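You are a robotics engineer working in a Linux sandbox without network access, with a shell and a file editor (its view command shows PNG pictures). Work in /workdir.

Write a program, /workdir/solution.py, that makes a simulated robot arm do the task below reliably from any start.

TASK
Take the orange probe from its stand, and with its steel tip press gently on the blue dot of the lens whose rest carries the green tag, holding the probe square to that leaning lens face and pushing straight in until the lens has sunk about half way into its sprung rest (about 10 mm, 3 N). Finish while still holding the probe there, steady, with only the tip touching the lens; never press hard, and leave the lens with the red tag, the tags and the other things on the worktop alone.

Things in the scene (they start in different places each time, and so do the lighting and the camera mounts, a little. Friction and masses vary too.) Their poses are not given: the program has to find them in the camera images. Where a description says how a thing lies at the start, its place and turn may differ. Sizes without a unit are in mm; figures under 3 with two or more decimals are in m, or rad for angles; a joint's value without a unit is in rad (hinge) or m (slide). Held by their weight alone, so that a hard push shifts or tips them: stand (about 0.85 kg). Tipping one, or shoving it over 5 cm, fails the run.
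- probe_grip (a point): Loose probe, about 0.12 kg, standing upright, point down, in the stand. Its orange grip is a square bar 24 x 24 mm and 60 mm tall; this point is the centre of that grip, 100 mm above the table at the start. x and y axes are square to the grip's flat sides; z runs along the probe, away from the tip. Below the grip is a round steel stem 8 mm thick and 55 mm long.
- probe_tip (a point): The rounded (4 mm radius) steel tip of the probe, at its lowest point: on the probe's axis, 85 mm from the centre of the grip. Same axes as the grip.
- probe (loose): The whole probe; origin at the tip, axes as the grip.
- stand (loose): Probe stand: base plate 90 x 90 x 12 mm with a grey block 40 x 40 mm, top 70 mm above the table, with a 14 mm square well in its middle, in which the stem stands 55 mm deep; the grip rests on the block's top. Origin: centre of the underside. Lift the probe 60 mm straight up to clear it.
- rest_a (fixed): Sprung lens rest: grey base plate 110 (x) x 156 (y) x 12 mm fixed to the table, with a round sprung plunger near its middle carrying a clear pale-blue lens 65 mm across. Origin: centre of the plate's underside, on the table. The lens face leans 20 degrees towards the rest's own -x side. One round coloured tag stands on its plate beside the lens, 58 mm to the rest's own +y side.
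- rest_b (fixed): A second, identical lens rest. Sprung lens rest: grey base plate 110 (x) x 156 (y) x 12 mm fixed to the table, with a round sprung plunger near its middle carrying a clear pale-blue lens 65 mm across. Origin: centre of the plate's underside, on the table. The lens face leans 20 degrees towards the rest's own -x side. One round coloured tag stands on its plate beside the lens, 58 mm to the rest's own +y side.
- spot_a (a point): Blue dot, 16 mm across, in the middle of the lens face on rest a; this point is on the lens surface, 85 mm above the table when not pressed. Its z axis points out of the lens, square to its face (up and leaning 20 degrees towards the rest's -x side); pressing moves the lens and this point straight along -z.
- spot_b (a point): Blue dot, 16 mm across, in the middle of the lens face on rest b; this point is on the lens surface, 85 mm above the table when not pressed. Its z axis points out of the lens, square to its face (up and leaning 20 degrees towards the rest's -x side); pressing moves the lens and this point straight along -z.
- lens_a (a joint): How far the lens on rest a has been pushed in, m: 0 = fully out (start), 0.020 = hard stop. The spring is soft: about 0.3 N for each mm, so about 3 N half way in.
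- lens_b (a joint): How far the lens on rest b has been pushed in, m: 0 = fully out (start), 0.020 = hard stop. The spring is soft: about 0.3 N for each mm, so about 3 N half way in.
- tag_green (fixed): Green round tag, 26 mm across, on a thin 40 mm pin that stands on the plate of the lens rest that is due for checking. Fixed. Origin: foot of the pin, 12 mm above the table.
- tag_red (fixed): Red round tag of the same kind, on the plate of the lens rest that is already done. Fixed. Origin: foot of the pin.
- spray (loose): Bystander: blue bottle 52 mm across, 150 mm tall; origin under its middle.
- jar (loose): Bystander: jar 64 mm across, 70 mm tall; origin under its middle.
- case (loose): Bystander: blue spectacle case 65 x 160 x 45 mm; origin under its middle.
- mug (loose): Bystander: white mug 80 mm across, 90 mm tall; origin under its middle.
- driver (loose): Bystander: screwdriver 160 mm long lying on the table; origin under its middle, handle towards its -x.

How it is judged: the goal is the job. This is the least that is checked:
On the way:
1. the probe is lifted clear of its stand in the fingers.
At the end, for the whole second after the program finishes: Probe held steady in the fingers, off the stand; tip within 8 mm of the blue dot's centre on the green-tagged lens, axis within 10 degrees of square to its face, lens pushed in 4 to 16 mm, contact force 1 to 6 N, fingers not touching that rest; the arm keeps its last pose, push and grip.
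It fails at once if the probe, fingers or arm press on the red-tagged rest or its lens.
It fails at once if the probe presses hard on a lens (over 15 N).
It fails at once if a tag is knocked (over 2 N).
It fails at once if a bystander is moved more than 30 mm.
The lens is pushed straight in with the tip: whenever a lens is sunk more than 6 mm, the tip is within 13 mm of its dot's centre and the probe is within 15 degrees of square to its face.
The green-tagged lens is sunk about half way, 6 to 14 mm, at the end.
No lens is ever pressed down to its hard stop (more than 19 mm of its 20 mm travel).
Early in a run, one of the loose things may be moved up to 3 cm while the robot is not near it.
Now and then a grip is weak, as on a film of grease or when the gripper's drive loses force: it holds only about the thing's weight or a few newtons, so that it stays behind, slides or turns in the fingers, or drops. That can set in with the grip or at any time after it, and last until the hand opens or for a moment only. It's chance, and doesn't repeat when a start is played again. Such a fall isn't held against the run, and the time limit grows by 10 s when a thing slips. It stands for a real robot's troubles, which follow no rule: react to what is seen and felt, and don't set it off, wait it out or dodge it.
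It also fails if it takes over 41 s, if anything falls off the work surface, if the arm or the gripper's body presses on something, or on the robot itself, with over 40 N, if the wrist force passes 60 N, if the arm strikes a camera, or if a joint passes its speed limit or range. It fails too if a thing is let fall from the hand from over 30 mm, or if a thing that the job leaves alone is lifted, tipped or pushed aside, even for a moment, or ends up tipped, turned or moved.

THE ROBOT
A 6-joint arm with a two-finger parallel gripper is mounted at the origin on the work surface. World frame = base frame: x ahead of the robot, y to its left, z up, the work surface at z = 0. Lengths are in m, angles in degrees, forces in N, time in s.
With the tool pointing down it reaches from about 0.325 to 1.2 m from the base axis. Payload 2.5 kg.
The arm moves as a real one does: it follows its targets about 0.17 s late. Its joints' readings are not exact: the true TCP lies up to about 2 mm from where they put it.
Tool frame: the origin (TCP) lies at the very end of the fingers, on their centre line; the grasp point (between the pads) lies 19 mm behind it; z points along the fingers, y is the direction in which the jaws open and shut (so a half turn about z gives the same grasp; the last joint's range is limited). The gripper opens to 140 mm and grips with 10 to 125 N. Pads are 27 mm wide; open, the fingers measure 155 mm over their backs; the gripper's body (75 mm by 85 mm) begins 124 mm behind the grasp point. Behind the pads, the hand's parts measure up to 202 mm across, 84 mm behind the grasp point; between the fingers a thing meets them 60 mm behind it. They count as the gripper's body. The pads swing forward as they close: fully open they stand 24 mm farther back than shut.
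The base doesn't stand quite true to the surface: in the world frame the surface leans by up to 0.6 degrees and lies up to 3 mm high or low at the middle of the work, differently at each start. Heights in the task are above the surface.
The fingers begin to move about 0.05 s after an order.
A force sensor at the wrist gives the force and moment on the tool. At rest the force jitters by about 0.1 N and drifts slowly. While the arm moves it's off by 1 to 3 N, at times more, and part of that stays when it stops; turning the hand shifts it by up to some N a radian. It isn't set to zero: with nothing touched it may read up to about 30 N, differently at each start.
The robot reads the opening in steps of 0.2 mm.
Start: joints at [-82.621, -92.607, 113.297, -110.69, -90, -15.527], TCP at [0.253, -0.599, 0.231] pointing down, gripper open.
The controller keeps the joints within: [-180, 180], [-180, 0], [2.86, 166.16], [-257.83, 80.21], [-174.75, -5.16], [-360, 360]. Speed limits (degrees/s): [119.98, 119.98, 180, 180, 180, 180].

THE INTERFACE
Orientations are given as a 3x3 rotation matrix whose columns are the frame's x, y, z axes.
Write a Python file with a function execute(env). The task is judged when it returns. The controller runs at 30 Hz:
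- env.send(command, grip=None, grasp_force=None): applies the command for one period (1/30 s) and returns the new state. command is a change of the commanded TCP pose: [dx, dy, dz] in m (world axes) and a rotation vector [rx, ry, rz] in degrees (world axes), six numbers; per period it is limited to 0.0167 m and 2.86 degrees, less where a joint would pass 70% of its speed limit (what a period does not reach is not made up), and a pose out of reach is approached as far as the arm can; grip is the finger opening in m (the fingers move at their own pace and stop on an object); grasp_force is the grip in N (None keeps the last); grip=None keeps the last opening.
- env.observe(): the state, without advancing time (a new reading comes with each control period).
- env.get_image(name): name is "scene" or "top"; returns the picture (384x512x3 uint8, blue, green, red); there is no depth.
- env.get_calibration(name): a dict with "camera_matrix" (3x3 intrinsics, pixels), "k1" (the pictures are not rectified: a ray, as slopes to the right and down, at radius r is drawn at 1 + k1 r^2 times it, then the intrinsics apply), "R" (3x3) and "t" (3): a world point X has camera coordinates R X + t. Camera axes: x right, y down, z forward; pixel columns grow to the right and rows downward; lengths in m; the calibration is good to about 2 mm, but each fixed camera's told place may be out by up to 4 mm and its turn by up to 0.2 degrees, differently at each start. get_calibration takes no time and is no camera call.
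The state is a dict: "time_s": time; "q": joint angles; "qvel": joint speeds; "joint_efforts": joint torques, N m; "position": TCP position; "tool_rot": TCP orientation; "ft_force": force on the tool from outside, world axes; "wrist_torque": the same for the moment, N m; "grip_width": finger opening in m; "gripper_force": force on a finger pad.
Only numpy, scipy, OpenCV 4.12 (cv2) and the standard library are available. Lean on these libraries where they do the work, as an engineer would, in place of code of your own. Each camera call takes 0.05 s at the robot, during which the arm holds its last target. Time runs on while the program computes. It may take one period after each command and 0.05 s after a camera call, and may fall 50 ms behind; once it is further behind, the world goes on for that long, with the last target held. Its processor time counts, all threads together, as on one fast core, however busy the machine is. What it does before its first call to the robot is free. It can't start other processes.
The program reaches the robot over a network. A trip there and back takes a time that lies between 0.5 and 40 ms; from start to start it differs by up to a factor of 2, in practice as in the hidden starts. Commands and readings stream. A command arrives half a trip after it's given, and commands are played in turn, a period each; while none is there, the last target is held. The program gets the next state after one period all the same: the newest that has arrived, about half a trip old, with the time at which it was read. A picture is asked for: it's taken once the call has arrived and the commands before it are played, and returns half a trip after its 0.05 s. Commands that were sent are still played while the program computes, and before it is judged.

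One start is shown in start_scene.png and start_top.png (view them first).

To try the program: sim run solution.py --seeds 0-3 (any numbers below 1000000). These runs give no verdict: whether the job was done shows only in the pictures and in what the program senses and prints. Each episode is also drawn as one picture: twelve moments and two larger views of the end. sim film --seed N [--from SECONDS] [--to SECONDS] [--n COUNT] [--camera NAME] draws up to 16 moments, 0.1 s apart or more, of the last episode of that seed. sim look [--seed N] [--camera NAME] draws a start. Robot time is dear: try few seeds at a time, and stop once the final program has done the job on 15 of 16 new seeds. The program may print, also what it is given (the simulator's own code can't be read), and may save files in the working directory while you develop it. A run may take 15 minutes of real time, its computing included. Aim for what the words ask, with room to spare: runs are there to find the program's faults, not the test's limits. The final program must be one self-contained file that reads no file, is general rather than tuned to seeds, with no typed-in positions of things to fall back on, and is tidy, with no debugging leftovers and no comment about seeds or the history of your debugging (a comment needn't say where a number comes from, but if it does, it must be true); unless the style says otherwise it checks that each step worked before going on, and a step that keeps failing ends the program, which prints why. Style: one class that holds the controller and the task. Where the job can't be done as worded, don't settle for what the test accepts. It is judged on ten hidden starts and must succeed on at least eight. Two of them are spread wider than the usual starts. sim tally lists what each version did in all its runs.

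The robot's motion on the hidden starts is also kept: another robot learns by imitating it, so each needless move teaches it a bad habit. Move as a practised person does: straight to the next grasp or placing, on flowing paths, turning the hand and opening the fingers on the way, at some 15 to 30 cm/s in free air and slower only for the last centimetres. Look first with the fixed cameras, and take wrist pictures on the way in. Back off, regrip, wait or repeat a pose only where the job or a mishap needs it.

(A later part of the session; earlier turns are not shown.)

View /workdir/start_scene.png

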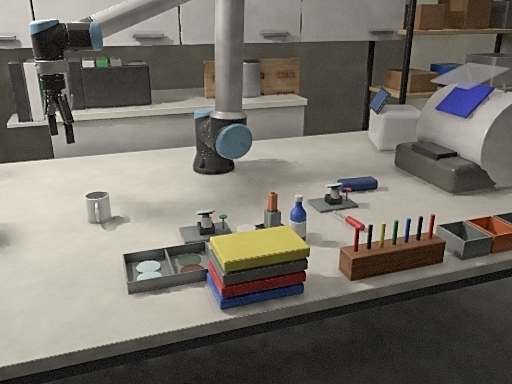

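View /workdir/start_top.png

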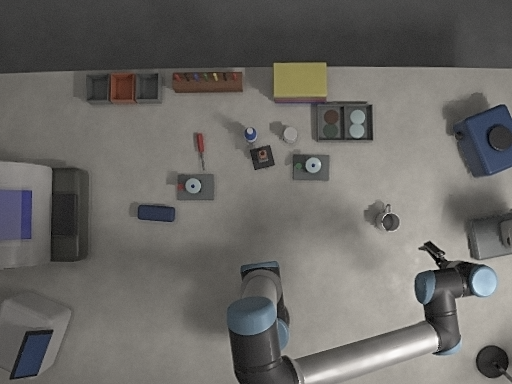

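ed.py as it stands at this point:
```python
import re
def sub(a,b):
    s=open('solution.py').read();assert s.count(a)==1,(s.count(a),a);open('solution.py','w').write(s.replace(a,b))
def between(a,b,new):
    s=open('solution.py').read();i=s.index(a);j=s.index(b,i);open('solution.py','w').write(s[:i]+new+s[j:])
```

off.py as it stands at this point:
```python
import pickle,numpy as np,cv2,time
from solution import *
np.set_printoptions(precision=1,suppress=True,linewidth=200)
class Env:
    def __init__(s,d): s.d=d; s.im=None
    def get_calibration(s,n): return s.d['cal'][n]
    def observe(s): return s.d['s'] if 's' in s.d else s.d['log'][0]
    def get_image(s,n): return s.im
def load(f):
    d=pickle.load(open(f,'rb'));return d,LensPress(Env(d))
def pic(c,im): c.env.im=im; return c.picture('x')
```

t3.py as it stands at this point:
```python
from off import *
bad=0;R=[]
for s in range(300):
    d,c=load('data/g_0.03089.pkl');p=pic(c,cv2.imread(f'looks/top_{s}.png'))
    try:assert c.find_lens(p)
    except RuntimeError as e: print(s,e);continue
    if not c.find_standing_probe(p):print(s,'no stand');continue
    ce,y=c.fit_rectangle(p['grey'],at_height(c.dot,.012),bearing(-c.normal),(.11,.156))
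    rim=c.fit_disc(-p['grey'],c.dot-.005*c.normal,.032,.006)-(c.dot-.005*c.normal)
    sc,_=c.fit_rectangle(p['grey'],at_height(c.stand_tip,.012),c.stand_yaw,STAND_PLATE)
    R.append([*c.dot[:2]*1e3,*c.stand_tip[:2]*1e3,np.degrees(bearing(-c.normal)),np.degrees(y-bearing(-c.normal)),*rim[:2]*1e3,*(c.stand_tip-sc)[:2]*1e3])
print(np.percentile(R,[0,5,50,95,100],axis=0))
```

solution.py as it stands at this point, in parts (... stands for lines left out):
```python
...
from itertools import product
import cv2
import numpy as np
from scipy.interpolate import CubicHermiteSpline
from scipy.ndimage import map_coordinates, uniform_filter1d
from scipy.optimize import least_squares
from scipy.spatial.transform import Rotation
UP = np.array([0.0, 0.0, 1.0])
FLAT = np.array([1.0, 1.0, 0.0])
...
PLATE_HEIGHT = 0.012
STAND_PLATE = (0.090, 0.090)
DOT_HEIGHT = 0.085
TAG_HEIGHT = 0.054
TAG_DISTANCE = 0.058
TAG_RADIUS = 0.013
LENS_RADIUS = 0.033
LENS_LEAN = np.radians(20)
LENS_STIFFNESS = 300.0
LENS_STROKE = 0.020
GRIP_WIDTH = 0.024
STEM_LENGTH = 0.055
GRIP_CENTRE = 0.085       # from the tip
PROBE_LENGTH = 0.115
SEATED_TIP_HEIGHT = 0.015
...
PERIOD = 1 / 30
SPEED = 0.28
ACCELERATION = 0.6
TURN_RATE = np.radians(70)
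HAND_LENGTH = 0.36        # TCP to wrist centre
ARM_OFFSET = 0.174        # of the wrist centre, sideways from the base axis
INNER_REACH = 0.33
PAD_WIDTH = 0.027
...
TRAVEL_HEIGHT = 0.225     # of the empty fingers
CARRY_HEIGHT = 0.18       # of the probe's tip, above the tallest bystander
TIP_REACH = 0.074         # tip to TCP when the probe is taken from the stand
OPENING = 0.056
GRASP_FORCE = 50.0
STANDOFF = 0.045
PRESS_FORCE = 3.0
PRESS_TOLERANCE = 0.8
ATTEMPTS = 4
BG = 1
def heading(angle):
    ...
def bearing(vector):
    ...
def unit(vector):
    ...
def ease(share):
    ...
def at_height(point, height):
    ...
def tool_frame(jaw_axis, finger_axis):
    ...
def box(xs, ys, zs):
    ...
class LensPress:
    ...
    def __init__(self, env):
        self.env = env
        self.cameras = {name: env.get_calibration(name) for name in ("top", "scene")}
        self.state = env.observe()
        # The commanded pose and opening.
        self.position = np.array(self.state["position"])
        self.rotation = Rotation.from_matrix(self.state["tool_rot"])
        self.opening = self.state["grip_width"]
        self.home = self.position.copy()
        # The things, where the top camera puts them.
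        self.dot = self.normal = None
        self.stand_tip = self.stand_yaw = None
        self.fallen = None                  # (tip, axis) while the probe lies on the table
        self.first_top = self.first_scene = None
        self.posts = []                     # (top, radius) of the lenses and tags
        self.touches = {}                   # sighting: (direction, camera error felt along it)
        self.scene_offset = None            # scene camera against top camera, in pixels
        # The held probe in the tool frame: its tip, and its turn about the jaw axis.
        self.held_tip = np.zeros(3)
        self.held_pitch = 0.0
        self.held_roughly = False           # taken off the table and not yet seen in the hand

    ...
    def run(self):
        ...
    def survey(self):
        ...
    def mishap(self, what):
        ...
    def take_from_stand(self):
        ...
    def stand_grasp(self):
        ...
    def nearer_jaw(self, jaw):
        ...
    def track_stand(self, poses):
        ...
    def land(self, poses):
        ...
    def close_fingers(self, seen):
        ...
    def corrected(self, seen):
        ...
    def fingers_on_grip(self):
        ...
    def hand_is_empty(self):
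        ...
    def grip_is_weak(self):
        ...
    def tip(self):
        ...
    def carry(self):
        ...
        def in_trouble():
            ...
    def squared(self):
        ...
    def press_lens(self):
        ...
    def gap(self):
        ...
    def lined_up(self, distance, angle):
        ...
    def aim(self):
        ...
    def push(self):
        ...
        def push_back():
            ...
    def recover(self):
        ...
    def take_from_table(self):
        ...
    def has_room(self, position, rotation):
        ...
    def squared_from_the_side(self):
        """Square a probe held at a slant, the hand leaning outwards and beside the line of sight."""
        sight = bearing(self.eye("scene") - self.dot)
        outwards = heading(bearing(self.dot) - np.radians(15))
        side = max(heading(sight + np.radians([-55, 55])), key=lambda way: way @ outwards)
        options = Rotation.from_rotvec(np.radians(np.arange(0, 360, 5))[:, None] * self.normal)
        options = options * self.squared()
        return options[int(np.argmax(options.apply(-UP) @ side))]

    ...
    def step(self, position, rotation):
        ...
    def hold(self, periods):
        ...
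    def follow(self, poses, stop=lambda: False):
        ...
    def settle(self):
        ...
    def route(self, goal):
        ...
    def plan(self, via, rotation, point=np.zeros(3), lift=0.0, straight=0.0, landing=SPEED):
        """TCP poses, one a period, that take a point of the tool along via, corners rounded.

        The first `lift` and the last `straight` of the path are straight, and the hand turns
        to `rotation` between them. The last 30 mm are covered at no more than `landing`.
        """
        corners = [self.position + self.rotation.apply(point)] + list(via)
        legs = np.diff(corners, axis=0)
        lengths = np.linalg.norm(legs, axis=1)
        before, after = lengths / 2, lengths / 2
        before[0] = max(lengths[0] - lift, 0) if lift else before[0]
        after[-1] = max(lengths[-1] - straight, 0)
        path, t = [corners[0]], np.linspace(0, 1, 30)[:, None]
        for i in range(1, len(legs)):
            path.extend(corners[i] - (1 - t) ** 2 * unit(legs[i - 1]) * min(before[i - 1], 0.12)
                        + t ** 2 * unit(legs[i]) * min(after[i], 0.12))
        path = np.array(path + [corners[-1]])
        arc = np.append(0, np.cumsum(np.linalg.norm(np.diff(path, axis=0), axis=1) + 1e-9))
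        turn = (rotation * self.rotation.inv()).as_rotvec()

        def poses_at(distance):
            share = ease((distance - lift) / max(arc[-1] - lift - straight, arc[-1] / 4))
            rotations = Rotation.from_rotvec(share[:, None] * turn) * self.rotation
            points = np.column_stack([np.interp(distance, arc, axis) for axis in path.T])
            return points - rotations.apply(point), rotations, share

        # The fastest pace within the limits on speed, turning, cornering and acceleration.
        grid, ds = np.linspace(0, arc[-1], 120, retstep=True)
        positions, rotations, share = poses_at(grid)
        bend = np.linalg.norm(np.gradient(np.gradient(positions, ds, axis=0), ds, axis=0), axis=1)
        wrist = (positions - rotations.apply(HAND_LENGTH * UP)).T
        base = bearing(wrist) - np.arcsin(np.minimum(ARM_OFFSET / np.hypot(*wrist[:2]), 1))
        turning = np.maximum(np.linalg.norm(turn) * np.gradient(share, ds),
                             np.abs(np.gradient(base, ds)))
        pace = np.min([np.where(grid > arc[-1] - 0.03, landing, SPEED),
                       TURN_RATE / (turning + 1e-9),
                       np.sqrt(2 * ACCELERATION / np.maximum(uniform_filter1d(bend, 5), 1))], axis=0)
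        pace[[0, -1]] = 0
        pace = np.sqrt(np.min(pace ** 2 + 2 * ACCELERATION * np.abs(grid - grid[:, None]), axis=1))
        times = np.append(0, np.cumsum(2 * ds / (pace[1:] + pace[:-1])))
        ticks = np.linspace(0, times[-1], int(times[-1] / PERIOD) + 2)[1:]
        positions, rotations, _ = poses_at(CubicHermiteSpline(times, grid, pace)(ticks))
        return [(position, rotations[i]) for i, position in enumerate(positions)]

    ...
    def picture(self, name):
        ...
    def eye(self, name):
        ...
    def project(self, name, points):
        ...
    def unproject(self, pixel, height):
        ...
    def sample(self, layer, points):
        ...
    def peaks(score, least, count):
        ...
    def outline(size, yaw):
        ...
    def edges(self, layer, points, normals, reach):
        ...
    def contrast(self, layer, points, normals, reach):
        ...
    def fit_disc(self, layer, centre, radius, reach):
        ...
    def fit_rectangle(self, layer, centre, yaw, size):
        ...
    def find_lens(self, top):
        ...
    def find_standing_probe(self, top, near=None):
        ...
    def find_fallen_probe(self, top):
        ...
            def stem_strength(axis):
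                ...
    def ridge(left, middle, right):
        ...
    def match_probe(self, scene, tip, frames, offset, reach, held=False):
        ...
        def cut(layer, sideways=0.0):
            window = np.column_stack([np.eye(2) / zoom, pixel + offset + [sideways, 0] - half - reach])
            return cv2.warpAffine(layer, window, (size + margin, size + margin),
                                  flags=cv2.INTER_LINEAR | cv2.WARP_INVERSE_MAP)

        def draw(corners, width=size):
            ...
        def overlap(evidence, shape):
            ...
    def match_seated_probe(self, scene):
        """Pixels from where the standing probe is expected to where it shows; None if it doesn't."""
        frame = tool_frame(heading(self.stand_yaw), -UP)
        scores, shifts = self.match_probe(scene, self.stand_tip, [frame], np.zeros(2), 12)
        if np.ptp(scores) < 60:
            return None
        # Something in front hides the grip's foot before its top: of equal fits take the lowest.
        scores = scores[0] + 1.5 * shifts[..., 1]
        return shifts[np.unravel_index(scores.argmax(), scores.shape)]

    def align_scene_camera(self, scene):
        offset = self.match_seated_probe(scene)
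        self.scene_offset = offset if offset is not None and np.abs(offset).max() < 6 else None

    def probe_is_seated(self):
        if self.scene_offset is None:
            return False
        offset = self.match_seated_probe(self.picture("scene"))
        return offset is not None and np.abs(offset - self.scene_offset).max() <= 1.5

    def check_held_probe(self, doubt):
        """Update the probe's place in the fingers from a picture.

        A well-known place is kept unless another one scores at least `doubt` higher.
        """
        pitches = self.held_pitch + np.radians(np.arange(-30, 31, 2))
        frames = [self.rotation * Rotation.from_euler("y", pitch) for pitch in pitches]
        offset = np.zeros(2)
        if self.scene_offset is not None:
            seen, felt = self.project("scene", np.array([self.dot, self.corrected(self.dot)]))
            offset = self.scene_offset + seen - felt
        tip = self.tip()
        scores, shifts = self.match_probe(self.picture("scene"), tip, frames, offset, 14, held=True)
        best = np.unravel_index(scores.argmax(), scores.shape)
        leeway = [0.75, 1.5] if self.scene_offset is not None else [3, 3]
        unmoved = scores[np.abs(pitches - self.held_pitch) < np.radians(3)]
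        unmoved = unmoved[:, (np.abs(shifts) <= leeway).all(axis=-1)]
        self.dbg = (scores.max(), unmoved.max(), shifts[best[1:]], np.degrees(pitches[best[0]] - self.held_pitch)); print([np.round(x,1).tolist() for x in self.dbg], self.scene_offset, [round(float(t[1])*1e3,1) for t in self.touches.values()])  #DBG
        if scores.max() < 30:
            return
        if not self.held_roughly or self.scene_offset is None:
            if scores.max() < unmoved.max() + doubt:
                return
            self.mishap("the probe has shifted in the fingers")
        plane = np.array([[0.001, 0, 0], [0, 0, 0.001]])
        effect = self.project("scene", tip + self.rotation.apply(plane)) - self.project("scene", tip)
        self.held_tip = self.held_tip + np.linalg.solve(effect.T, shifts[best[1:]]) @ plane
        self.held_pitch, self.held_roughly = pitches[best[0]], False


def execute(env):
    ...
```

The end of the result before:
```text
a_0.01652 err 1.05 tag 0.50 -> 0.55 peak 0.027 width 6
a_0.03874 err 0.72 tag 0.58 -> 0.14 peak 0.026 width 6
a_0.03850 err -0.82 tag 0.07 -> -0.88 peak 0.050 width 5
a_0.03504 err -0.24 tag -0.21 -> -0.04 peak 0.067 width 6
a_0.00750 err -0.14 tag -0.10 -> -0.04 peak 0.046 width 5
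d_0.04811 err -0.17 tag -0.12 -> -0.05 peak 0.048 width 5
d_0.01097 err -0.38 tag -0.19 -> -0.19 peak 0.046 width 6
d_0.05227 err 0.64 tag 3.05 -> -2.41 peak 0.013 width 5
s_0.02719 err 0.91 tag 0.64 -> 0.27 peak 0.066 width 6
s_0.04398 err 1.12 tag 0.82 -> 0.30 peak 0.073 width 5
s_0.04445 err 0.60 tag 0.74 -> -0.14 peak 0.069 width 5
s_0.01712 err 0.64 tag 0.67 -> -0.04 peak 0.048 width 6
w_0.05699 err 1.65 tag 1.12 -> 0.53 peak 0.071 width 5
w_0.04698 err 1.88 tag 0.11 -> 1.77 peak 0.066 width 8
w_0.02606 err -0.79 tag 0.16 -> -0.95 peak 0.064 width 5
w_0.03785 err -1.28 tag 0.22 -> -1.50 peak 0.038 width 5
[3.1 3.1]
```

```bash
cd /workdir; cat > e7.py <<'E'
from ed import *
sub('BG = 1\n','');sub('BG * ','')
between('    def align_scene_camera','    def probe_is_seated','''    def align_scene_camera(self, scene):
        """Find how far the scene camera is off from the top one, at the probe and at the tag."""
        offset = self.match_seated_probe(scene)
        if offset is None or np.abs(offset).max() > 6:
            self.scene_offset = None
            return
        self.scene_offset = self.lens_offset = offset
        tag = at_height(self.dot, TAG_HEIGHT) + TAG_DISTANCE * unit(np.cross(self.normal, UP))
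        green = cv2.getRectSubPix(scene["green"], (17, 9), self.project("scene", tag) + offset)
        green -= np.median(green)
        columns = np.maximum(green - green.max() / 2, 0).sum(axis=0)
        if green.max() > 0.022 and 5 <= np.count_nonzero(columns) <= 8:
            sideways = np.average(np.arange(-8, 9), weights=columns)
            self.lens_offset = offset + [np.clip(sideways, -1.5, 1.5), 0]

''')
sub('''        self.scene_offset = None            # scene camera against top camera, in pixels
''','''        self.scene_offset = None            # scene camera against top camera, pixels, at the stand
        self.lens_offset = None             # the same at the lens
''')
sub('''        if self.scene_offset is not None:
            seen, felt''','''        if self.lens_offset is not None:
            seen, felt''')
sub('offset = self.scene_offset + seen','offset = self.lens_offset + seen')
sub('[0.75, 1.5] if self.scene_offset','[0.75, 1.5] if self.lens_offset')
sub('held_roughly or self.scene_offset','held_roughly or self.lens_offset')
E
python3 e7.py; sed -i '/#DBG/d' solution.py; awk 'length>100{print FILENAME": "FNR}' solution.py; sed -n 75,400p solution.py
```

```text
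solution.py: 257
solution.py: 422
solution.py: 507
solution.py: 701
solution.py: 738
solution.py: 792


def at_height(point, height):
    return point * FLAT + height * UP


def tool_frame(jaw_axis, finger_axis):
    return Rotation.from_matrix(
        np.column_stack([np.cross(jaw_axis, finger_axis), jaw_axis, finger_axis]))


def box(xs, ys, zs):
    return np.array([[x, y, z] for x in xs for y in ys for z in zs])


class LensPress:
    """The controller and the task."""

    def __init__(self, env):
        self.env = env
        self.cameras = {name: env.get_calibration(name) for name in ("top", "scene")}
        self.state = env.observe()
        # The commanded pose and opening.
        self.position = np.array(self.state["position"])
        self.rotation = Rotation.from_matrix(self.state["tool_rot"])
        self.opening = self.state["grip_width"]
        self.home = self.position.copy()
        # The things, where the top camera puts them.
        self.dot = self.normal = None
        self.stand_tip = self.stand_yaw = None
        self.fallen = None                  # (tip, axis) while the probe lies on the table
        self.first_top = self.first_scene = None
        self.posts = []                     # (top, radius) of the lenses and tags
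        self.touches = {}                   # sighting: (direction, camera error felt along it)
        self.scene_offset = None            # scene camera against top camera, pixels, at the stand
        self.lens_offset = None             # the same at the lens
        # The held probe in the tool frame: its tip, and its turn about the jaw axis.
        self.held_tip = np.zeros(3)
        self.held_pitch = 0.0
        self.held_roughly = False           # taken off the table and not yet seen in the hand

    # ------------------------------------------------------------------ the task

    def run(self):
        self.survey()
        for attempt in range(ATTEMPTS):
            if attempt:
                self.recover()
            taken = self.take_from_stand() if self.fallen is None else self.take_from_table()
            if taken and self.carry() and self.press_lens():
                return
        raise RuntimeError(f"the job went wrong {ATTEMPTS} times")

    def survey(self):
        for _ in range(ATTEMPTS):
            top = self.first_top = self.picture("top")
            if self.find_lens(top) and self.find_standing_probe(top):
                self.first_scene = self.picture("scene")
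                self.align_scene_camera(self.first_scene)
                return
        missing = "lens with a green tag" if self.dot is None else "probe in a stand"
        raise RuntimeError(f"no {missing} is in view")

    def mishap(self, what):
        print(f"{self.state['time_s']:.1f} s: {what}")
        return False

    def take_from_stand(self):
        """Reach the standing probe, looking at it again on the way, and grip it."""
        rotation = self.stand_grasp()
        grasp = self.corrected(self.stand_tip) + TIP_REACH * UP
        self.opening = OPENING
        if np.linalg.norm((grasp - self.position) * FLAT) < 0.012:
            poses = self.plan([grasp], rotation, landing=0.08)
        else:
            poses = self.plan(self.route(at_height(grasp, TRAVEL_HEIGHT)) + [grasp], rotation,
                              straight=0.06, landing=0.08)
            poses = self.track_stand(poses)
            above = sum(position[2] > grasp[2] + 0.06 for position, _ in poses)
            self.follow(poses[:above])
            poses = poses[above:]
            if self.scene_offset is not None and not self.probe_is_seated():
                return self.mishap("the probe is not where it was seen")
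        return self.land(poses) and self.close_fingers(self.stand_tip)

    def stand_grasp(self):
        """Jaws along the scene camera's line of sight, so that any slip shows side-on."""
        sight = self.eye("scene") - self.dot
        jaw = max(heading(self.stand_yaw + np.array([0, np.pi / 2])), key=lambda a: abs(a @ sight))
        return tool_frame(self.nearer_jaw(jaw), -UP)

    def nearer_jaw(self, jaw):
        return jaw if jaw @ self.rotation.apply([0, 1, 0]) >= 0 else -jaw

    def track_stand(self, poses):
        """Go on until the hand is about to hide the stand, look, and mend the remaining path."""
        heights = np.linspace(0, HAND_LENGTH + 0.06, 5)[:, None] * UP
        hand = self.project("top", np.array([position + heights for position, _ in poses]))
        gap = np.linalg.norm(hand - self.project("top", self.stand_tip), axis=-1).min(axis=1)
        clear = int(np.argmax(gap < 38))
        if clear == 0:
            return poses
        self.follow(poses[:clear])
        tip, yaw = self.stand_tip, self.stand_yaw
        self.find_standing_probe(self.picture("top"), near=tip)
        shift = self.stand_tip - tip
        turn = (self.stand_yaw - yaw + np.pi / 4) % (np.pi / 2) - np.pi / 4
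        shares = ease(np.linspace(0, 2, len(poses) - clear))
        return [(position + share * shift, Rotation.from_rotvec(share * turn * UP) * rotation)
                for share, (position, rotation) in zip(shares, poses[clear:])]

    def land(self, poses):
        """Follow the poses down to a grasp; back off if the fingers meet something."""
        free = self.state["ft_force"]
        if self.follow(poses, stop=lambda: np.linalg.norm(self.state["ft_force"] - free) > 10):
            return True
        self.follow(self.plan([self.position + 0.05 * UP], self.rotation))
        return self.mishap("the fingers met something on the way in")

    def close_fingers(self, seen):
        """Close until one pad touches, centre the hand on the probe, and grip.

        seen is a point of the probe's axis according to the top camera.
        """
        across, jaw, _ = self.rotation.as_matrix().T
        moments, off_centre = [], 0.0
        while self.opening > GRIP_WIDTH - 0.002:
            self.opening -= 0.0015
            self.hold(1)
            moments.append(self.state["wrist_torque"] @ across)
            change = moments[-1] - np.median(moments[-8:])
            if abs(change) > 0.045 or self.state["gripper_force"] > 0.1:
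                off_centre = -np.sign(change) * max(self.state["grip_width"] - GRIP_WIDTH, 0) / 2
                break
        self.position = np.array(self.state["position"])
        self.touches.setdefault(tuple(seen), (jaw, (self.position - seen) @ jaw + off_centre))
        if abs(off_centre) > 0.002:
            self.follow(self.plan([self.position + off_centre * jaw], self.rotation))
        for _ in range(18):
            self.opening = max(self.opening - 0.0025, 0.0)
            self.hold(1)
            if self.state["gripper_force"] > 0.7 * GRASP_FORCE:
                break
        else:
            return self.mishap("the grip did not tighten")
        self.opening = 0.0
        if not self.fingers_on_grip():
            return self.mishap("the fingers are not flat on the grip")
        tip, axis = self.fallen or (self.stand_tip, UP)
        self.held_tip = self.rotation.inv().apply(self.corrected(tip) - self.position) * [1, 0, 1]
        along = self.rotation.inv().apply(-axis)
        self.held_pitch = np.arctan2(along[0], along[2])
        self.held_roughly = self.fallen is not None
        return True

    def corrected(self, seen):
        """A point seen by the top camera, less the camera error felt so far."""
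        if not self.touches:
            return seen
        directions, errors = map(np.array, zip(*self.touches.values()))
        return seen + np.linalg.lstsq(directions, errors, rcond=0.25)[0]

    def fingers_on_grip(self):
        return abs(self.state["grip_width"] - GRIP_WIDTH) < 0.004

    def hand_is_empty(self):
        return self.state["grip_width"] < GRIP_WIDTH - 0.004

    def grip_is_weak(self):
        return self.state["gripper_force"] < 0.4 * GRASP_FORCE

    def tip(self):
        return self.position + self.rotation.apply(self.held_tip)

    def carry(self):
        """Lift the probe straight up and bring it, in one arc, onto the lens's axis."""
        grasp, goal = self.position, self.corrected(self.dot) + STANDOFF * self.normal
        via = [at_height(self.tip(), CARRY_HEIGHT), at_height(goal, CARRY_HEIGHT), goal]
        rotation = self.squared() if self.fallen is None else self.squared_from_the_side()
        clear = grasp[2] + (0.075 if self.fallen is None else 0.11)

        def in_trouble():
            over_well = self.fallen is None and np.linalg.norm((self.position - grasp) * FLAT) < 0.001
            return self.hand_is_empty() or (over_well and self.grip_is_weak())

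        for _ in range(ATTEMPTS):
            lift = max(clear - self.position[2], 0.001)
            poses = self.plan(via, rotation, point=self.held_tip, lift=lift, straight=0.01)
            if self.follow(poses, stop=in_trouble):
                return True
            if not self.hand_is_empty():
                self.settle()
            if self.hand_is_empty():
                return self.mishap("the probe slipped out of the fingers")
            if self.grip_is_weak():
                break
        # Back into the well, leaving room for however far the probe has slid.
        low = at_height(grasp, min(self.position[2], grasp[2] + 0.018))
        self.follow(self.plan([low], self.rotation, landing=0.06), stop=self.hand_is_empty)
        self.settle()
        return self.mishap("the grip went weak")

    def squared(self):
        """The nearest hand orientation that holds the probe square to the lens."""
        axis = (self.rotation * Rotation.from_euler("y", self.held_pitch)).apply(-UP)
        return Rotation.align_vectors([self.normal], [axis])[0] * self.rotation

    def press_lens(self):
        """Aim, push and check the outcome; False if the probe is lost on the way."""
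        for tries_left in reversed(range(ATTEMPTS - 1)):
            force = self.push() if self.aim() else 0.0
            if self.hand_is_empty():
                return self.mishap("the probe slipped out of the fingers")
            self.check_held_probe(doubt=15)
            if abs(force - PRESS_FORCE) > PRESS_TOLERANCE:
                self.mishap(f"the lens pushes back with {force:.1f} N")
            elif not self.lined_up(0.006, np.radians(8)):
                self.mishap("the probe is no longer square on the dot")
            else:
                print(f"{self.state['time_s']:.1f} s: holding the lens with {force:.1f} N, "
                      f"about {1000 * force / LENS_STIFFNESS:.0f} mm in")
                return True
            if tries_left:
                self.follow(self.plan([self.position + (STANDOFF - self.gap()) * self.normal],
                                      self.rotation))
        raise RuntimeError("the press keeps going wrong")

    def gap(self):
        """Distance of the tip from the face of the unpressed lens."""
        return (self.tip() - self.corrected(self.dot)) @ self.normal

    def lined_up(self, distance, angle):
        miss = np.cross(self.tip() - self.corrected(self.dot), self.normal)
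        return (np.linalg.norm(miss) < distance
                and (self.squared() * self.rotation.inv()).magnitude() < angle)

    def aim(self):
        """See how the probe sits in the fingers; if it has slipped, line it up again."""
        for _ in range(ATTEMPTS):
            self.settle()
            if self.hand_is_empty():
                return False
            self.check_held_probe(doubt=10)
            if self.lined_up(0.002, np.radians(3)) and self.gap() > 0.015:
                return True
            goal = self.corrected(self.dot) + max(self.gap(), 0.025) * self.normal
            self.follow(self.plan([goal], self.squared(), point=self.held_tip))
        raise RuntimeError("the probe keeps slipping in the fingers")

    def push(self):
        """Move along the lens's axis until its spring gives PRESS_FORCE; returns the force held."""
        def push_back():
            return self.state["ft_force"] @ self.normal

        readings = []
        for _ in range(3):
            self.hold(1)
            readings.append(push_back())
        tare, start, gap = np.mean(readings), self.position, self.gap()
        limit = gap + np.linalg.norm(self.held_tip) - 0.025   # keeps the fingers off the lens
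        travel, speed, still, forces, goals = 0.0, 0.0, 0, [], []
        for _ in range(round(8 / PERIOD)):
            # Each reading, with the spring's stiffness, says where the push should end.
            forces.append(push_back() - tare)
            reached = (start - self.state["position"]) @ self.normal
            goals.append(reached + (PRESS_FORCE - forces[-1]) / LENS_STIFFNESS)
            remaining = min(np.mean(goals[-6:]), limit) - travel
            # Past the lens's whole stroke the probe is sliding: more travel gains nothing.
            close_enough = 0.0005 if travel < gap + LENS_STROKE else 0.002
            wanted = np.clip(4 * remaining, -0.02, 0.02) if abs(remaining) > close_enough else 0.0
            if travel < gap and max(forces[-3:]) < PRESS_FORCE / 2:
                wanted = max(wanted, min(3 * (gap - travel), 0.07))
            speed = min(wanted, speed + ACCELERATION * PERIOD / 2)
            travel += speed * PERIOD
            self.step(start - travel * self.normal, self.rotation)
            still = 0 if speed else still + 1
            if still >= 10 or self.hand_is_empty() or forces[-1] > 2.5 * PRESS_FORCE:
                break
        force = np.mean(forces[-6:]) if forces[-1] < 2 * PRESS_FORCE else forces[-1]
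        slid = travel - gap - force / LENS_STIFFNESS
        if slid > 0.006:
            self.held_tip = self.held_tip + self.rotation.inv().apply(slid * self.normal)
        return force

    # ------------------------------------------------------------------ mishaps

    def recover(self):
        """Open the hand and find the probe again, in its stand or on the table."""
        from_seat = self.position - self.corrected(self.stand_tip) - TIP_REACH * UP
        between_fingers = self.fingers_on_grip() and np.linalg.norm(from_seat) < 0.025
        self.opening = OPENING
        self.settle()
        if self.fallen is None and (between_fingers or self.probe_is_seated()):
            return
        aside = max(bearing(self.position) - np.radians(35), bearing(self.home))
        lookout = np.linalg.norm(self.position * FLAT) * heading(aside) + TRAVEL_HEIGHT * UP
        upright = tool_frame(unit(self.rotation.apply([0, 1, 0]) * FLAT), -UP)
        for place in (lookout, self.home):
            self.follow(self.plan(self.route(place), upright))
            self.settle()
            top = self.picture("top")
            if self.find_standing_probe(top, near=self.stand_tip):
                self.fallen = None
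                self.align_scene_camera(self.picture("scene"))
                return
            if self.find_fallen_probe(top):
                return
        raise RuntimeError("the probe is lost from view")

    def take_from_table(self):
        """Grip the lying probe, the fingers slanted towards its tip as far as there is room."""
        tip, axis = self.fallen
        self.opening = GRIP_WIDTH + 0.022
        for slant, along in product(np.radians([35, 25, 15]), (-0.008, 0.006)):
            back = np.cos(slant) * UP + np.sin(slant) * axis
            grasp = at_height(self.corrected(tip) + (GRIP_CENTRE + along) * axis,
                              0.006 + np.sin(slant) * PAD_WIDTH / 2)
            rotation = tool_frame(self.nearer_jaw(np.cross(UP, axis)), -back)
            if self.has_room(grasp, rotation):
                break
        else:
            raise RuntimeError("the probe has fallen where the hand has no room to take it")
        via = self.route(at_height(grasp, TRAVEL_HEIGHT)) + [grasp]
        poses = self.plan(via, rotation, straight=0.15, landing=0.03)
        above = sum(position[2] > grasp[2] + 0.15 for position, _ in poses)
        self.follow(poses[:above])
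```

```bash
cd /workdir; cat > e8.py <<'E'
from ed import *
sub('''        self.position = np.array(self.state["position"])
        self.touches''','''        self.settle()
        self.touches''')
sub('min(3 * (gap - travel), 0.07)','min(3 * (gap - travel), 0.05)')
sub('''            over_well = self.fallen is None and np.linalg.norm((self.position - grasp) * FLAT) < 0.001
            return self.hand_is_empty() or (over_well and self.grip_is_weak())
''','''            rising = np.linalg.norm((self.position - grasp) * FLAT) < 0.001
            return self.hand_is_empty() or (self.fallen is None and rising and self.grip_is_weak())
''')
sub('"""Square a probe held at a slant, the hand leaning outwards and beside the line of sight."""','"""Square a probe held at a slant: the hand leans outwards, beside the line of sight."""')
sub('''        wrist = (positions''','''        bend = np.maximum(uniform_filter1d(bend, 5), 1)
        wrist = (positions''')
sub('np.sqrt(2 * ACCELERATION / np.maximum(uniform_filter1d(bend, 5), 1))','np.sqrt(2 * ACCELERATION / bend)')
sub('''            window = np.column_stack([np.eye(2) / zoom, pixel + offset + [sideways, 0] - half - reach])
''','''            corner = pixel + offset + [sideways, 0] - half - reach
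            window = np.column_stack([np.eye(2) / zoom, corner])
''')
sub('''"""Pixels from where the standing probe is expected to where it shows; None if it doesn't."""''','"""Pixels from where the standing probe is expected to where it shows, or None."""')
sub('''        effect = self.project("scene", tip + self.rotation.apply(plane)) - self.project("scene", tip)
''','''        nudged = tip + self.rotation.apply(plane)
        effect = self.project("scene", nudged) - self.project("scene", tip)
''')
sub('''        gap = np.linalg.norm(hand - self.project("top", self.stand_tip), axis=-1).min(axis=1)
        clear = int(np.argmax(gap < 38))
''','''        pixels_apart = np.linalg.norm(hand - self.project("top", self.stand_tip), axis=-1)
        clear = int(np.argmax(pixels_apart.min(axis=1) < 38))
''')
E
python3 e8.py; awk 'length>100' solution.py; sim run solution.py --seeds 1000-1003 && sim run solution.py --seeds 1004-1007
```

```text
seed 1000: ran (12.5 s)
  peaks (forces smoothed over 0.04 s; joint_speed as a share of its limit): {'wrist_N': 3.37, 'joint_speed': 0.34}
  printed:
    11.1 s: holding the lens with 2.8 N, about 9 mm in
seed 1001: ran (10.92 s)
  peaks (forces smoothed over 0.04 s; joint_speed as a share of its limit): {'wrist_N': 4.12, 'joint_speed': 0.4}
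  printed:
    9.5 s: holding the lens with 3.0 N, about 10 mm in
seed 1002: ran (11.5 s)
  peaks (forces smoothed over 0.04 s; joint_speed as a share of its limit): {'wrist_N': 3.0, 'joint_speed': 0.41}
  printed:
    10.1 s: holding the lens with 2.9 N, about 10 mm in
seed 1003: ran (11.12 s)
  peaks (forces smoothed over 0.04 s; joint_speed as a share of its limit): {'wrist_N': 3.6, 'joint_speed': 0.32}
  printed:
    9.7 s: holding the lens with 3.0 N, about 10 mm in
seed 1000 drawn, picture: /workdir/pics/film_27_1000.png
seed 1001 drawn, picture: /workdir/pics/film_27_1001.png
seed 1002 drawn, picture: /workdir/pics/film_27_1002.png
seed 1003 drawn, picture: /workdir/pics/film_27_1003.png
4 run
seed 1004: ran (10.82 s)
  peaks (forces smoothed over 0.04 s; joint_speed as a share of its limit): {'wrist_N': 3.93, 'joint_speed': 0.39}
  printed:
    9.4 s: holding the lens with 3.0 N, about 10 mm in
seed 1005: ran (10.62 s)
  peaks (forces smoothed over 0.04 s; joint_speed as a share of its limit): {'wrist_N': 4.75, 'joint_speed': 0.44}
  printed:
    9.2 s: holding the lens with 2.9 N, about 10 mm in
seed 1006: ran (10.69 s)
  peaks (forces smoothed over 0.04 s; joint_speed as a share of its limit): {'wrist_N': 4.36, 'joint_speed': 0.28}
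  printed:
    9.3 s: holding the lens with 2.8 N, about 9 mm in
seed 1007: ran (10.42 s)
  peaks (forces smoothed over 0.04 s; joint_speed as a share of its limit): {'wrist_N': 4.03, 'joint_speed': 0.28}
  printed:
    9.0 s: holding the lens with 2.9 N, about 10 mm in
seed 1004 drawn, picture: /workdir/pics/film_31_1004.png
seed 1005 drawn, picture: /workdir/pics/film_31_1005.png
seed 1006 drawn, picture: /workdir/pics/film_31_1006.png
seed 1007 drawn, picture: /workdir/pics/film_31_1007.png
4 run
```

```bash
cd /workdir; sim run solution.py --seeds 1008-1011 | grep -v drawn; sim run solution.py --seeds 1012-1015 | grep -v drawn
for s in $(seq 1000 1015); do for c in top scene; do p=$(sim look --seed $s --camera $c | cut -d' ' -f2); mv $p looks/${c}_$s.png; done; done
cat > fin.py <<'E'
from off import *
import glob
T=[];D=[]
for s in range(1000,1016):
    d,c=load('data/g_0.03089.pkl');t0=cv2.imread(f'looks/top_{s}.png');s0=cv2.imread(f'looks/scene_{s}.png');c.find_lens(pic(c,t0))
    F=cv2.imread(glob.glob(f'pics/film_*_{s}.png')[0]);t1,s1=[cv2.resize(x,(512,384),interpolation=cv2.INTER_AREA) for x in(F[-450:,:600],F[-450:,600:])]
    u,v=c.project('scene',c.dot).astype(int);a,b=c.project('top',c.dot).astype(int);Z=lambda x,z:cv2.resize(x,None,fx=z,fy=z,interpolation=cv2.INTER_CUBIC)
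    r=np.hstack([Z(x[v-38:v+22,u-20:u+24],4) for x in(s0,s1)]+[np.vstack([Z(x[b-12:b+12,a-12:a+12],5) for x in(t0,t1)])]);cv2.putText(r,str(s),(2,14),0,.5,(0,0,255));T.append(r)
    D.append(cv2.addWeighted(t0,.5,255-t1,.5,0)[105:255,125:425])
cv2.imwrite('/tmp/fin.png',np.vstack([np.hstack(T[i:i+4]) for i in range(0,16,4)]));cv2.imwrite('/tmp/dif.png',Z(np.vstack([np.hstack(D[i:i+4]) for i in range(0,16,4)]),1.5))
E
python3 fin.py; sim tally
```

View /tmp/fin.png

View /tmp/dif.png

```text
seed 1008: ran (10.76 s)
  peaks (forces smoothed over 0.04 s; joint_speed as a share of its limit): {'wrist_N': 3.22, 'joint_speed': 0.28}
  printed:
    9.3 s: holding the lens with 2.9 N, about 10 mm in
seed 1009: ran (15.32 s)
  peaks (forces smoothed over 0.04 s; joint_speed as a share of its limit): {'wrist_N': 4.29, 'joint_speed': 0.47}
  printed:
    13.9 s: holding the lens with 2.7 N, about 9 mm in
seed 1010: ran (11.69 s)
  peaks (forces smoothed over 0.04 s; joint_speed as a share of its limit): {'wrist_N': 2.78, 'joint_speed': 0.34}
  printed:
    10.3 s: holding the lens with 2.9 N, about 10 mm in
seed 1011: ran (10.57 s)
  peaks (forces smoothed over 0.04 s; joint_speed as a share of its limit): {'wrist_N': 3.62, 'joint_speed': 0.32}
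  printed:
    9.2 s: holding the lens with 2.9 N, about 10 mm in
4 run
seed 1012: ran (10.56 s)
  peaks (forces smoothed over 0.04 s; joint_speed as a share of its limit): {'wrist_N': 3.08, 'joint_speed': 0.33}
  printed:
    9.2 s: holding the lens with 2.9 N, about 10 mm in
seed 1013: ran (11.06 s)
  peaks (forces smoothed over 0.04 s; joint_speed as a share of its limit): {'wrist_N': 4.96, 'joint_speed': 0.32}
  printed:
    9.7 s: holding the lens with 2.9 N, about 10 mm in
seed 1014: ran (11.33 s)
  peaks (forces smoothed over 0.04 s; joint_speed as a share of its limit): {'wrist_N': 4.63, 'joint_speed': 0.31}
  printed:
    9.9 s: holding the lens with 2.8 N, about 9 mm in
seed 1015: ran (11.3 s)
  peaks (forces smoothed over 0.04 s; joint_speed as a share of its limit): {'wrist_N': 2.56, 'joint_speed': 0.3}
  printed:
    9.9 s: holding the lens with 2.9 N, about 10 mm in
4 run
version 1, grab.py: 2 runs, on seeds 0-1; peak wrist force 0 N, highest fall 0 mm, largest shift of a thing to be left alone 0 mm
version 2, explore.py: 3 runs, on seeds 0-2; peak wrist force 6 N, highest fall 0 mm, largest shift of a thing to be left alone 0 mm
version 3, dev.py: 6 runs, on seeds 3-8; peak wrist force 4 N, highest fall 0 mm, largest shift of a thing to be left alone 0 mm
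version 4, dev.py: 3 runs, on seeds 9-11; peak wrist force 7 N, highest fall 336 mm, largest shift of a thing to be left alone 0 mm
version 5, dev.py: 2 runs, on seeds 12-13; peak wrist force 3 N, highest fall 0 mm, largest shift of a thing to be left alone 0 mm
version 6, dev.py: 2 runs, on seeds 14-15; peak wrist force 5 N, highest fall 0 mm, largest shift of a thing to be left alone 0 mm
version 7, dev.py: 1 runs, on seeds 16; peak wrist force 5 N, highest fall 11 mm, largest shift of a thing to be left alone 0 mm
version 8, dev.py: 1 runs, on seeds 17; peak wrist force 4 N, highest fall 0 mm, largest shift of a thing to be left alone 0 mm
version 9, dev.py: 2 runs, on seeds 18-19; peak wrist force 11 N, highest fall 54 mm, largest shift of a thing to be left alone 0 mm
version 10, dev.py: 1 runs, on seeds 4; peak wrist force 4 N, highest fall 0 mm, largest shift of a thing to be left alone 0 mm
version 11, solution.py as it stands: 16 runs, on seeds 1000-1015; peak wrist force 5 N, highest fall 0 mm, largest shift of a thing to be left alone 0 mm
```

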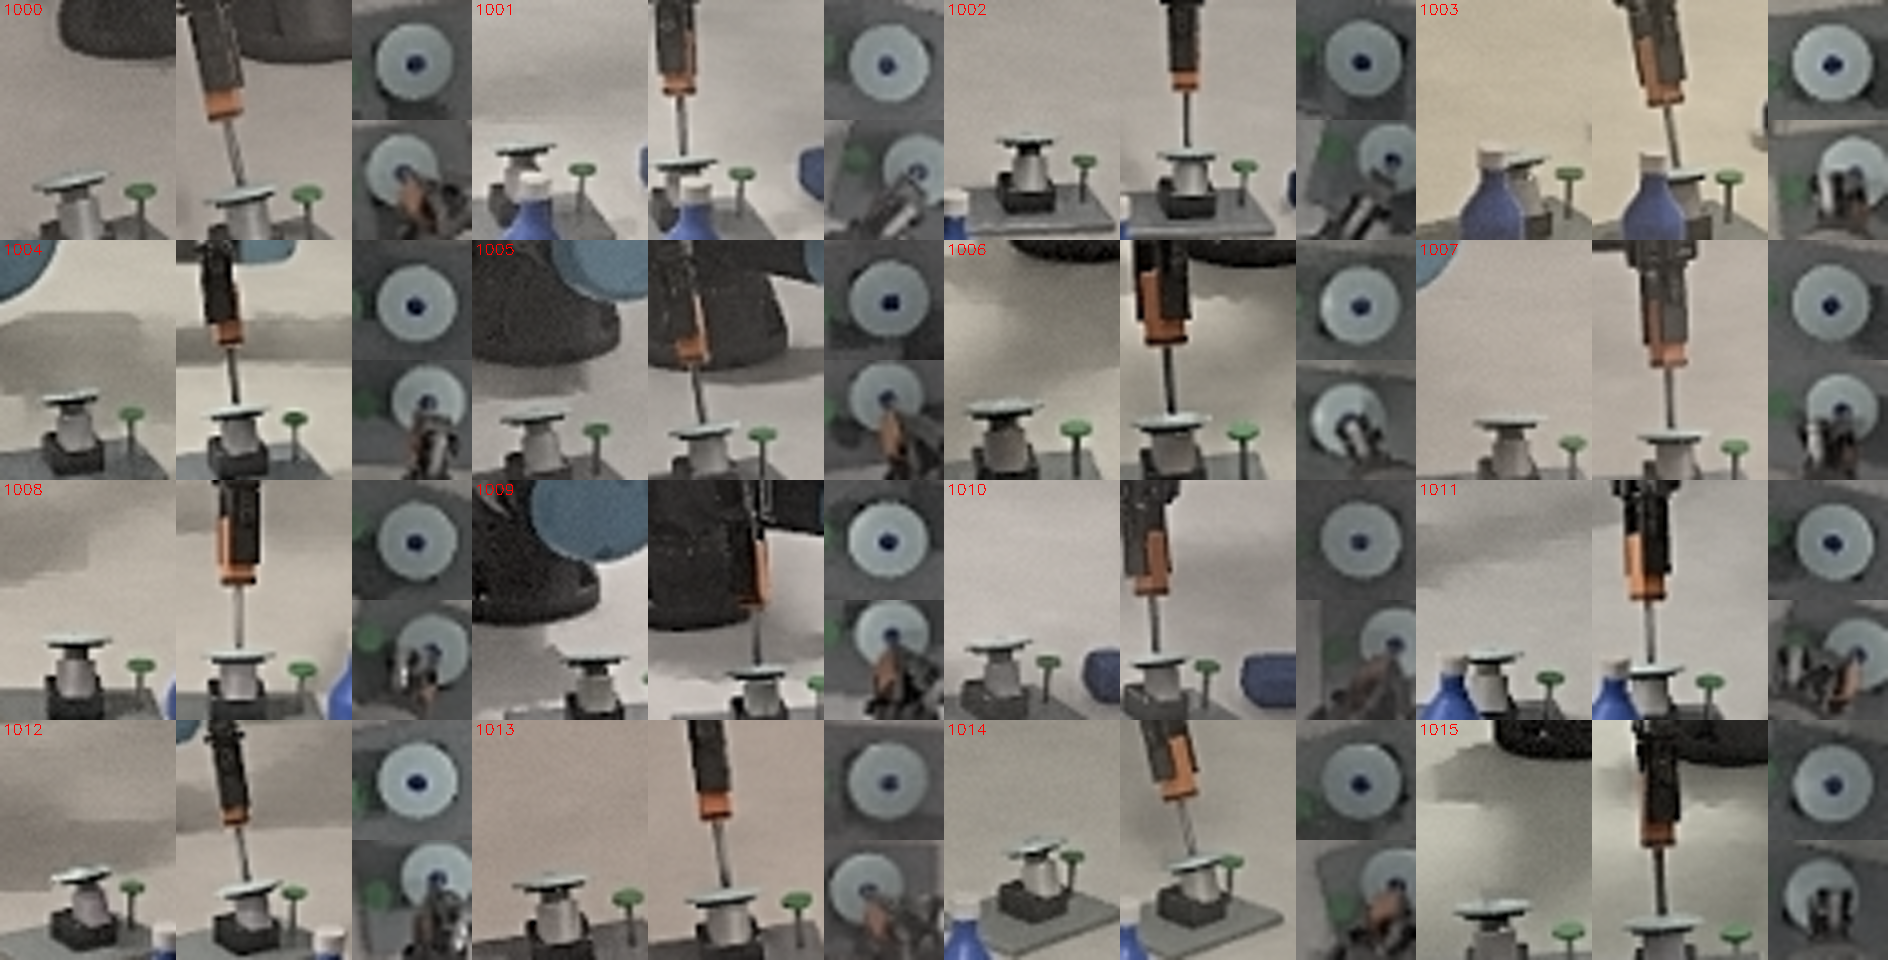

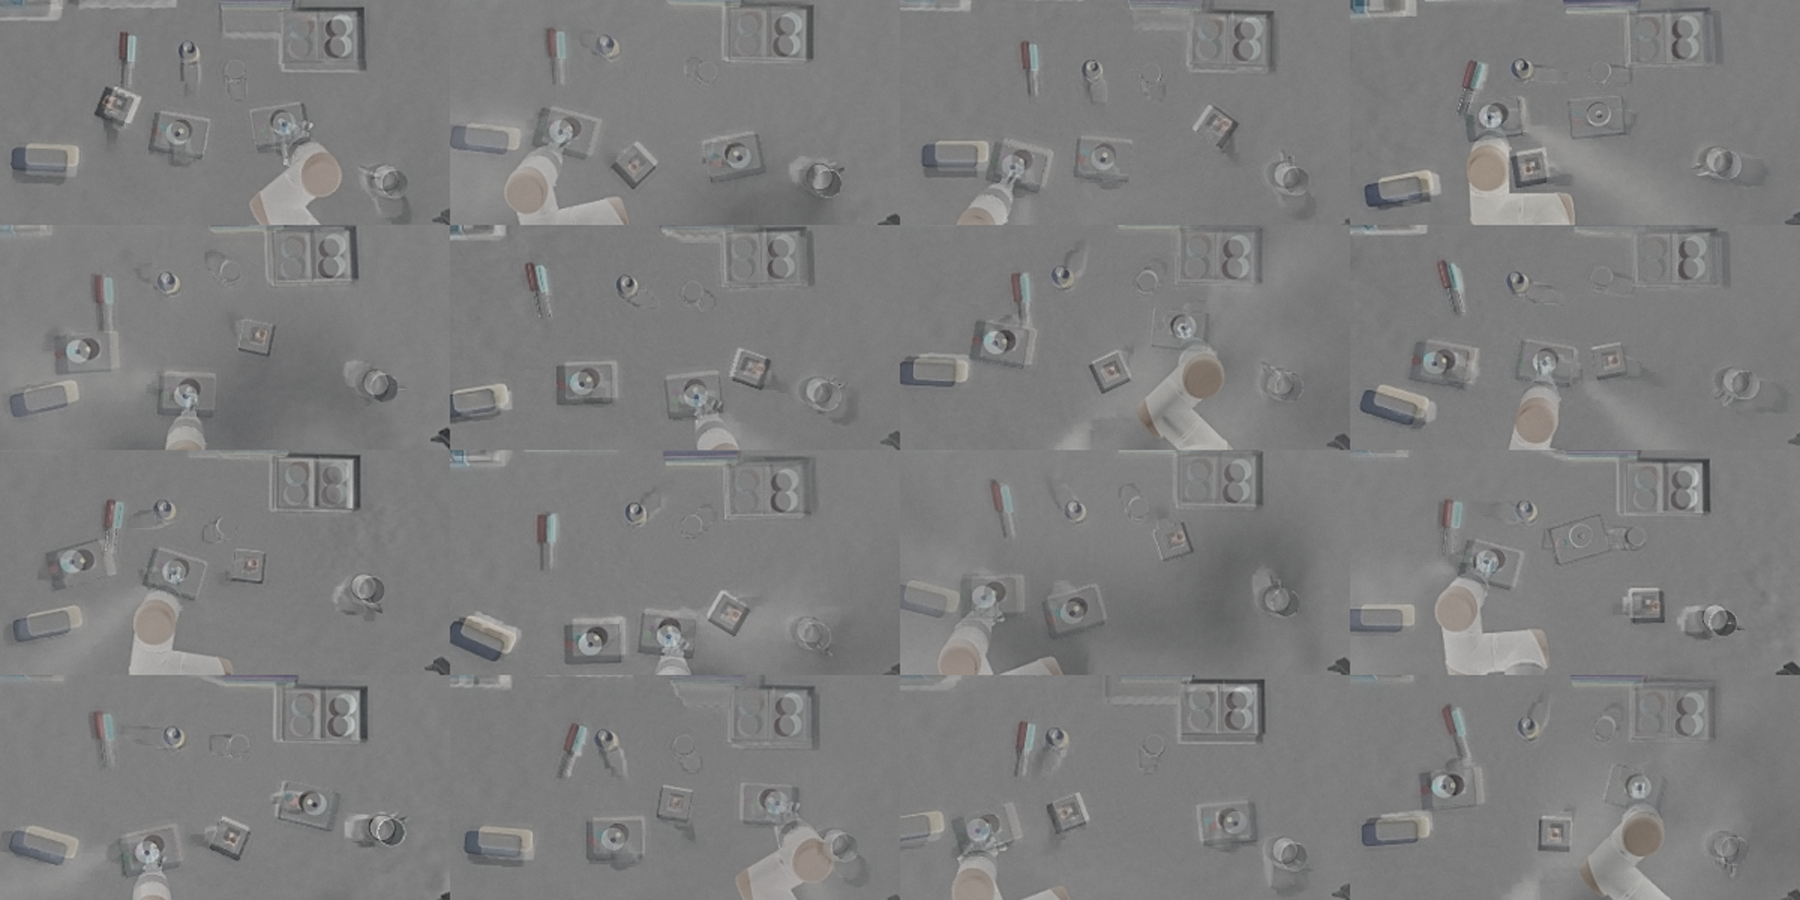

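```bash
cd /workdir; p=$(sim film --seed 1009 --from 3.5 --to 15.3 --n 16 --camera scene | grep -o '/workdir/pics/[^ ]*png'); python3 -c "
import cv2,numpy as np
a=cv2.imread('$p');print(a.shape);h,w=a.shape[0]//4,a.shape[1]//4
T=[]
for i in range(16):
    t=a[i//4*h:(i//4+1)*h,i%4*w:(i%4+1)*w];z=cv2.resize(t[int(.33*h):int(.6*h),int(.32*w):int(.55*w)],(440,390),interpolation=cv2.INTER_CUBIC);z[:14,:80]=t[:14,:80];T.append(z)
cv2.imwrite('/tmp/f1009.png',np.vstack([np.hstack(T[i:i+4]) for i in range(0,16,4)]))"
grep -nEi 'dbg|seed|pickle|open\(|^class |^import|^from' solution.py; wc -l solution.py
```

View /tmp/f1009.png

```text
(900, 1200, 3)
8:from itertools import product
10:import cv2
11:import numpy as np
12:from scipy.interpolate import CubicHermiteSpline
13:from scipy.ndimage import map_coordinates, uniform_filter1d
14:from scipy.optimize import least_squares
15:from scipy.spatial.transform import Rotation
90:class LensPress:
804 solution.py
```

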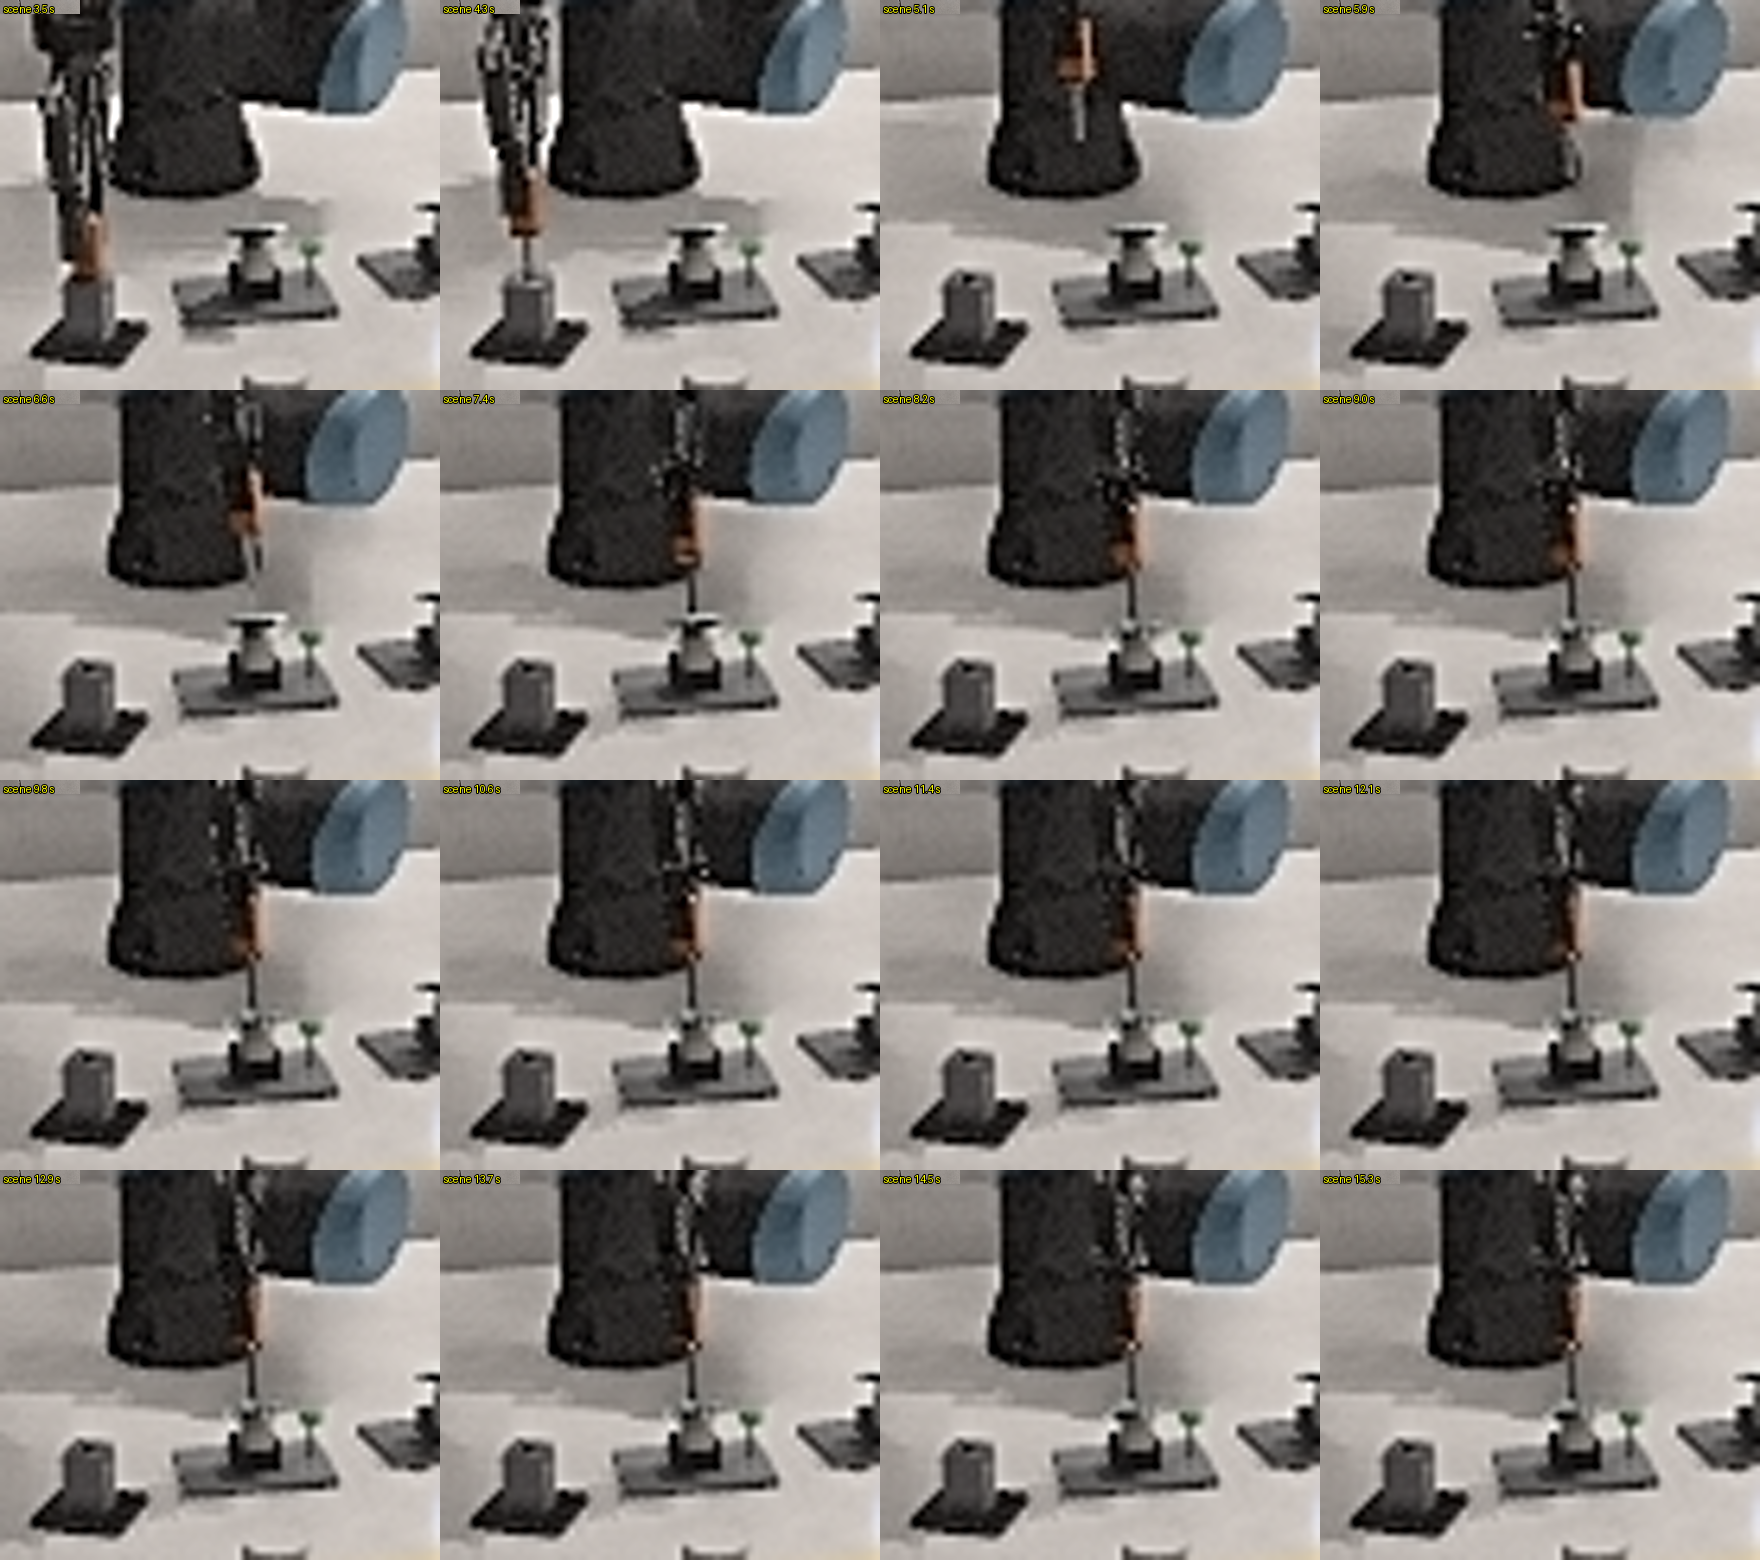

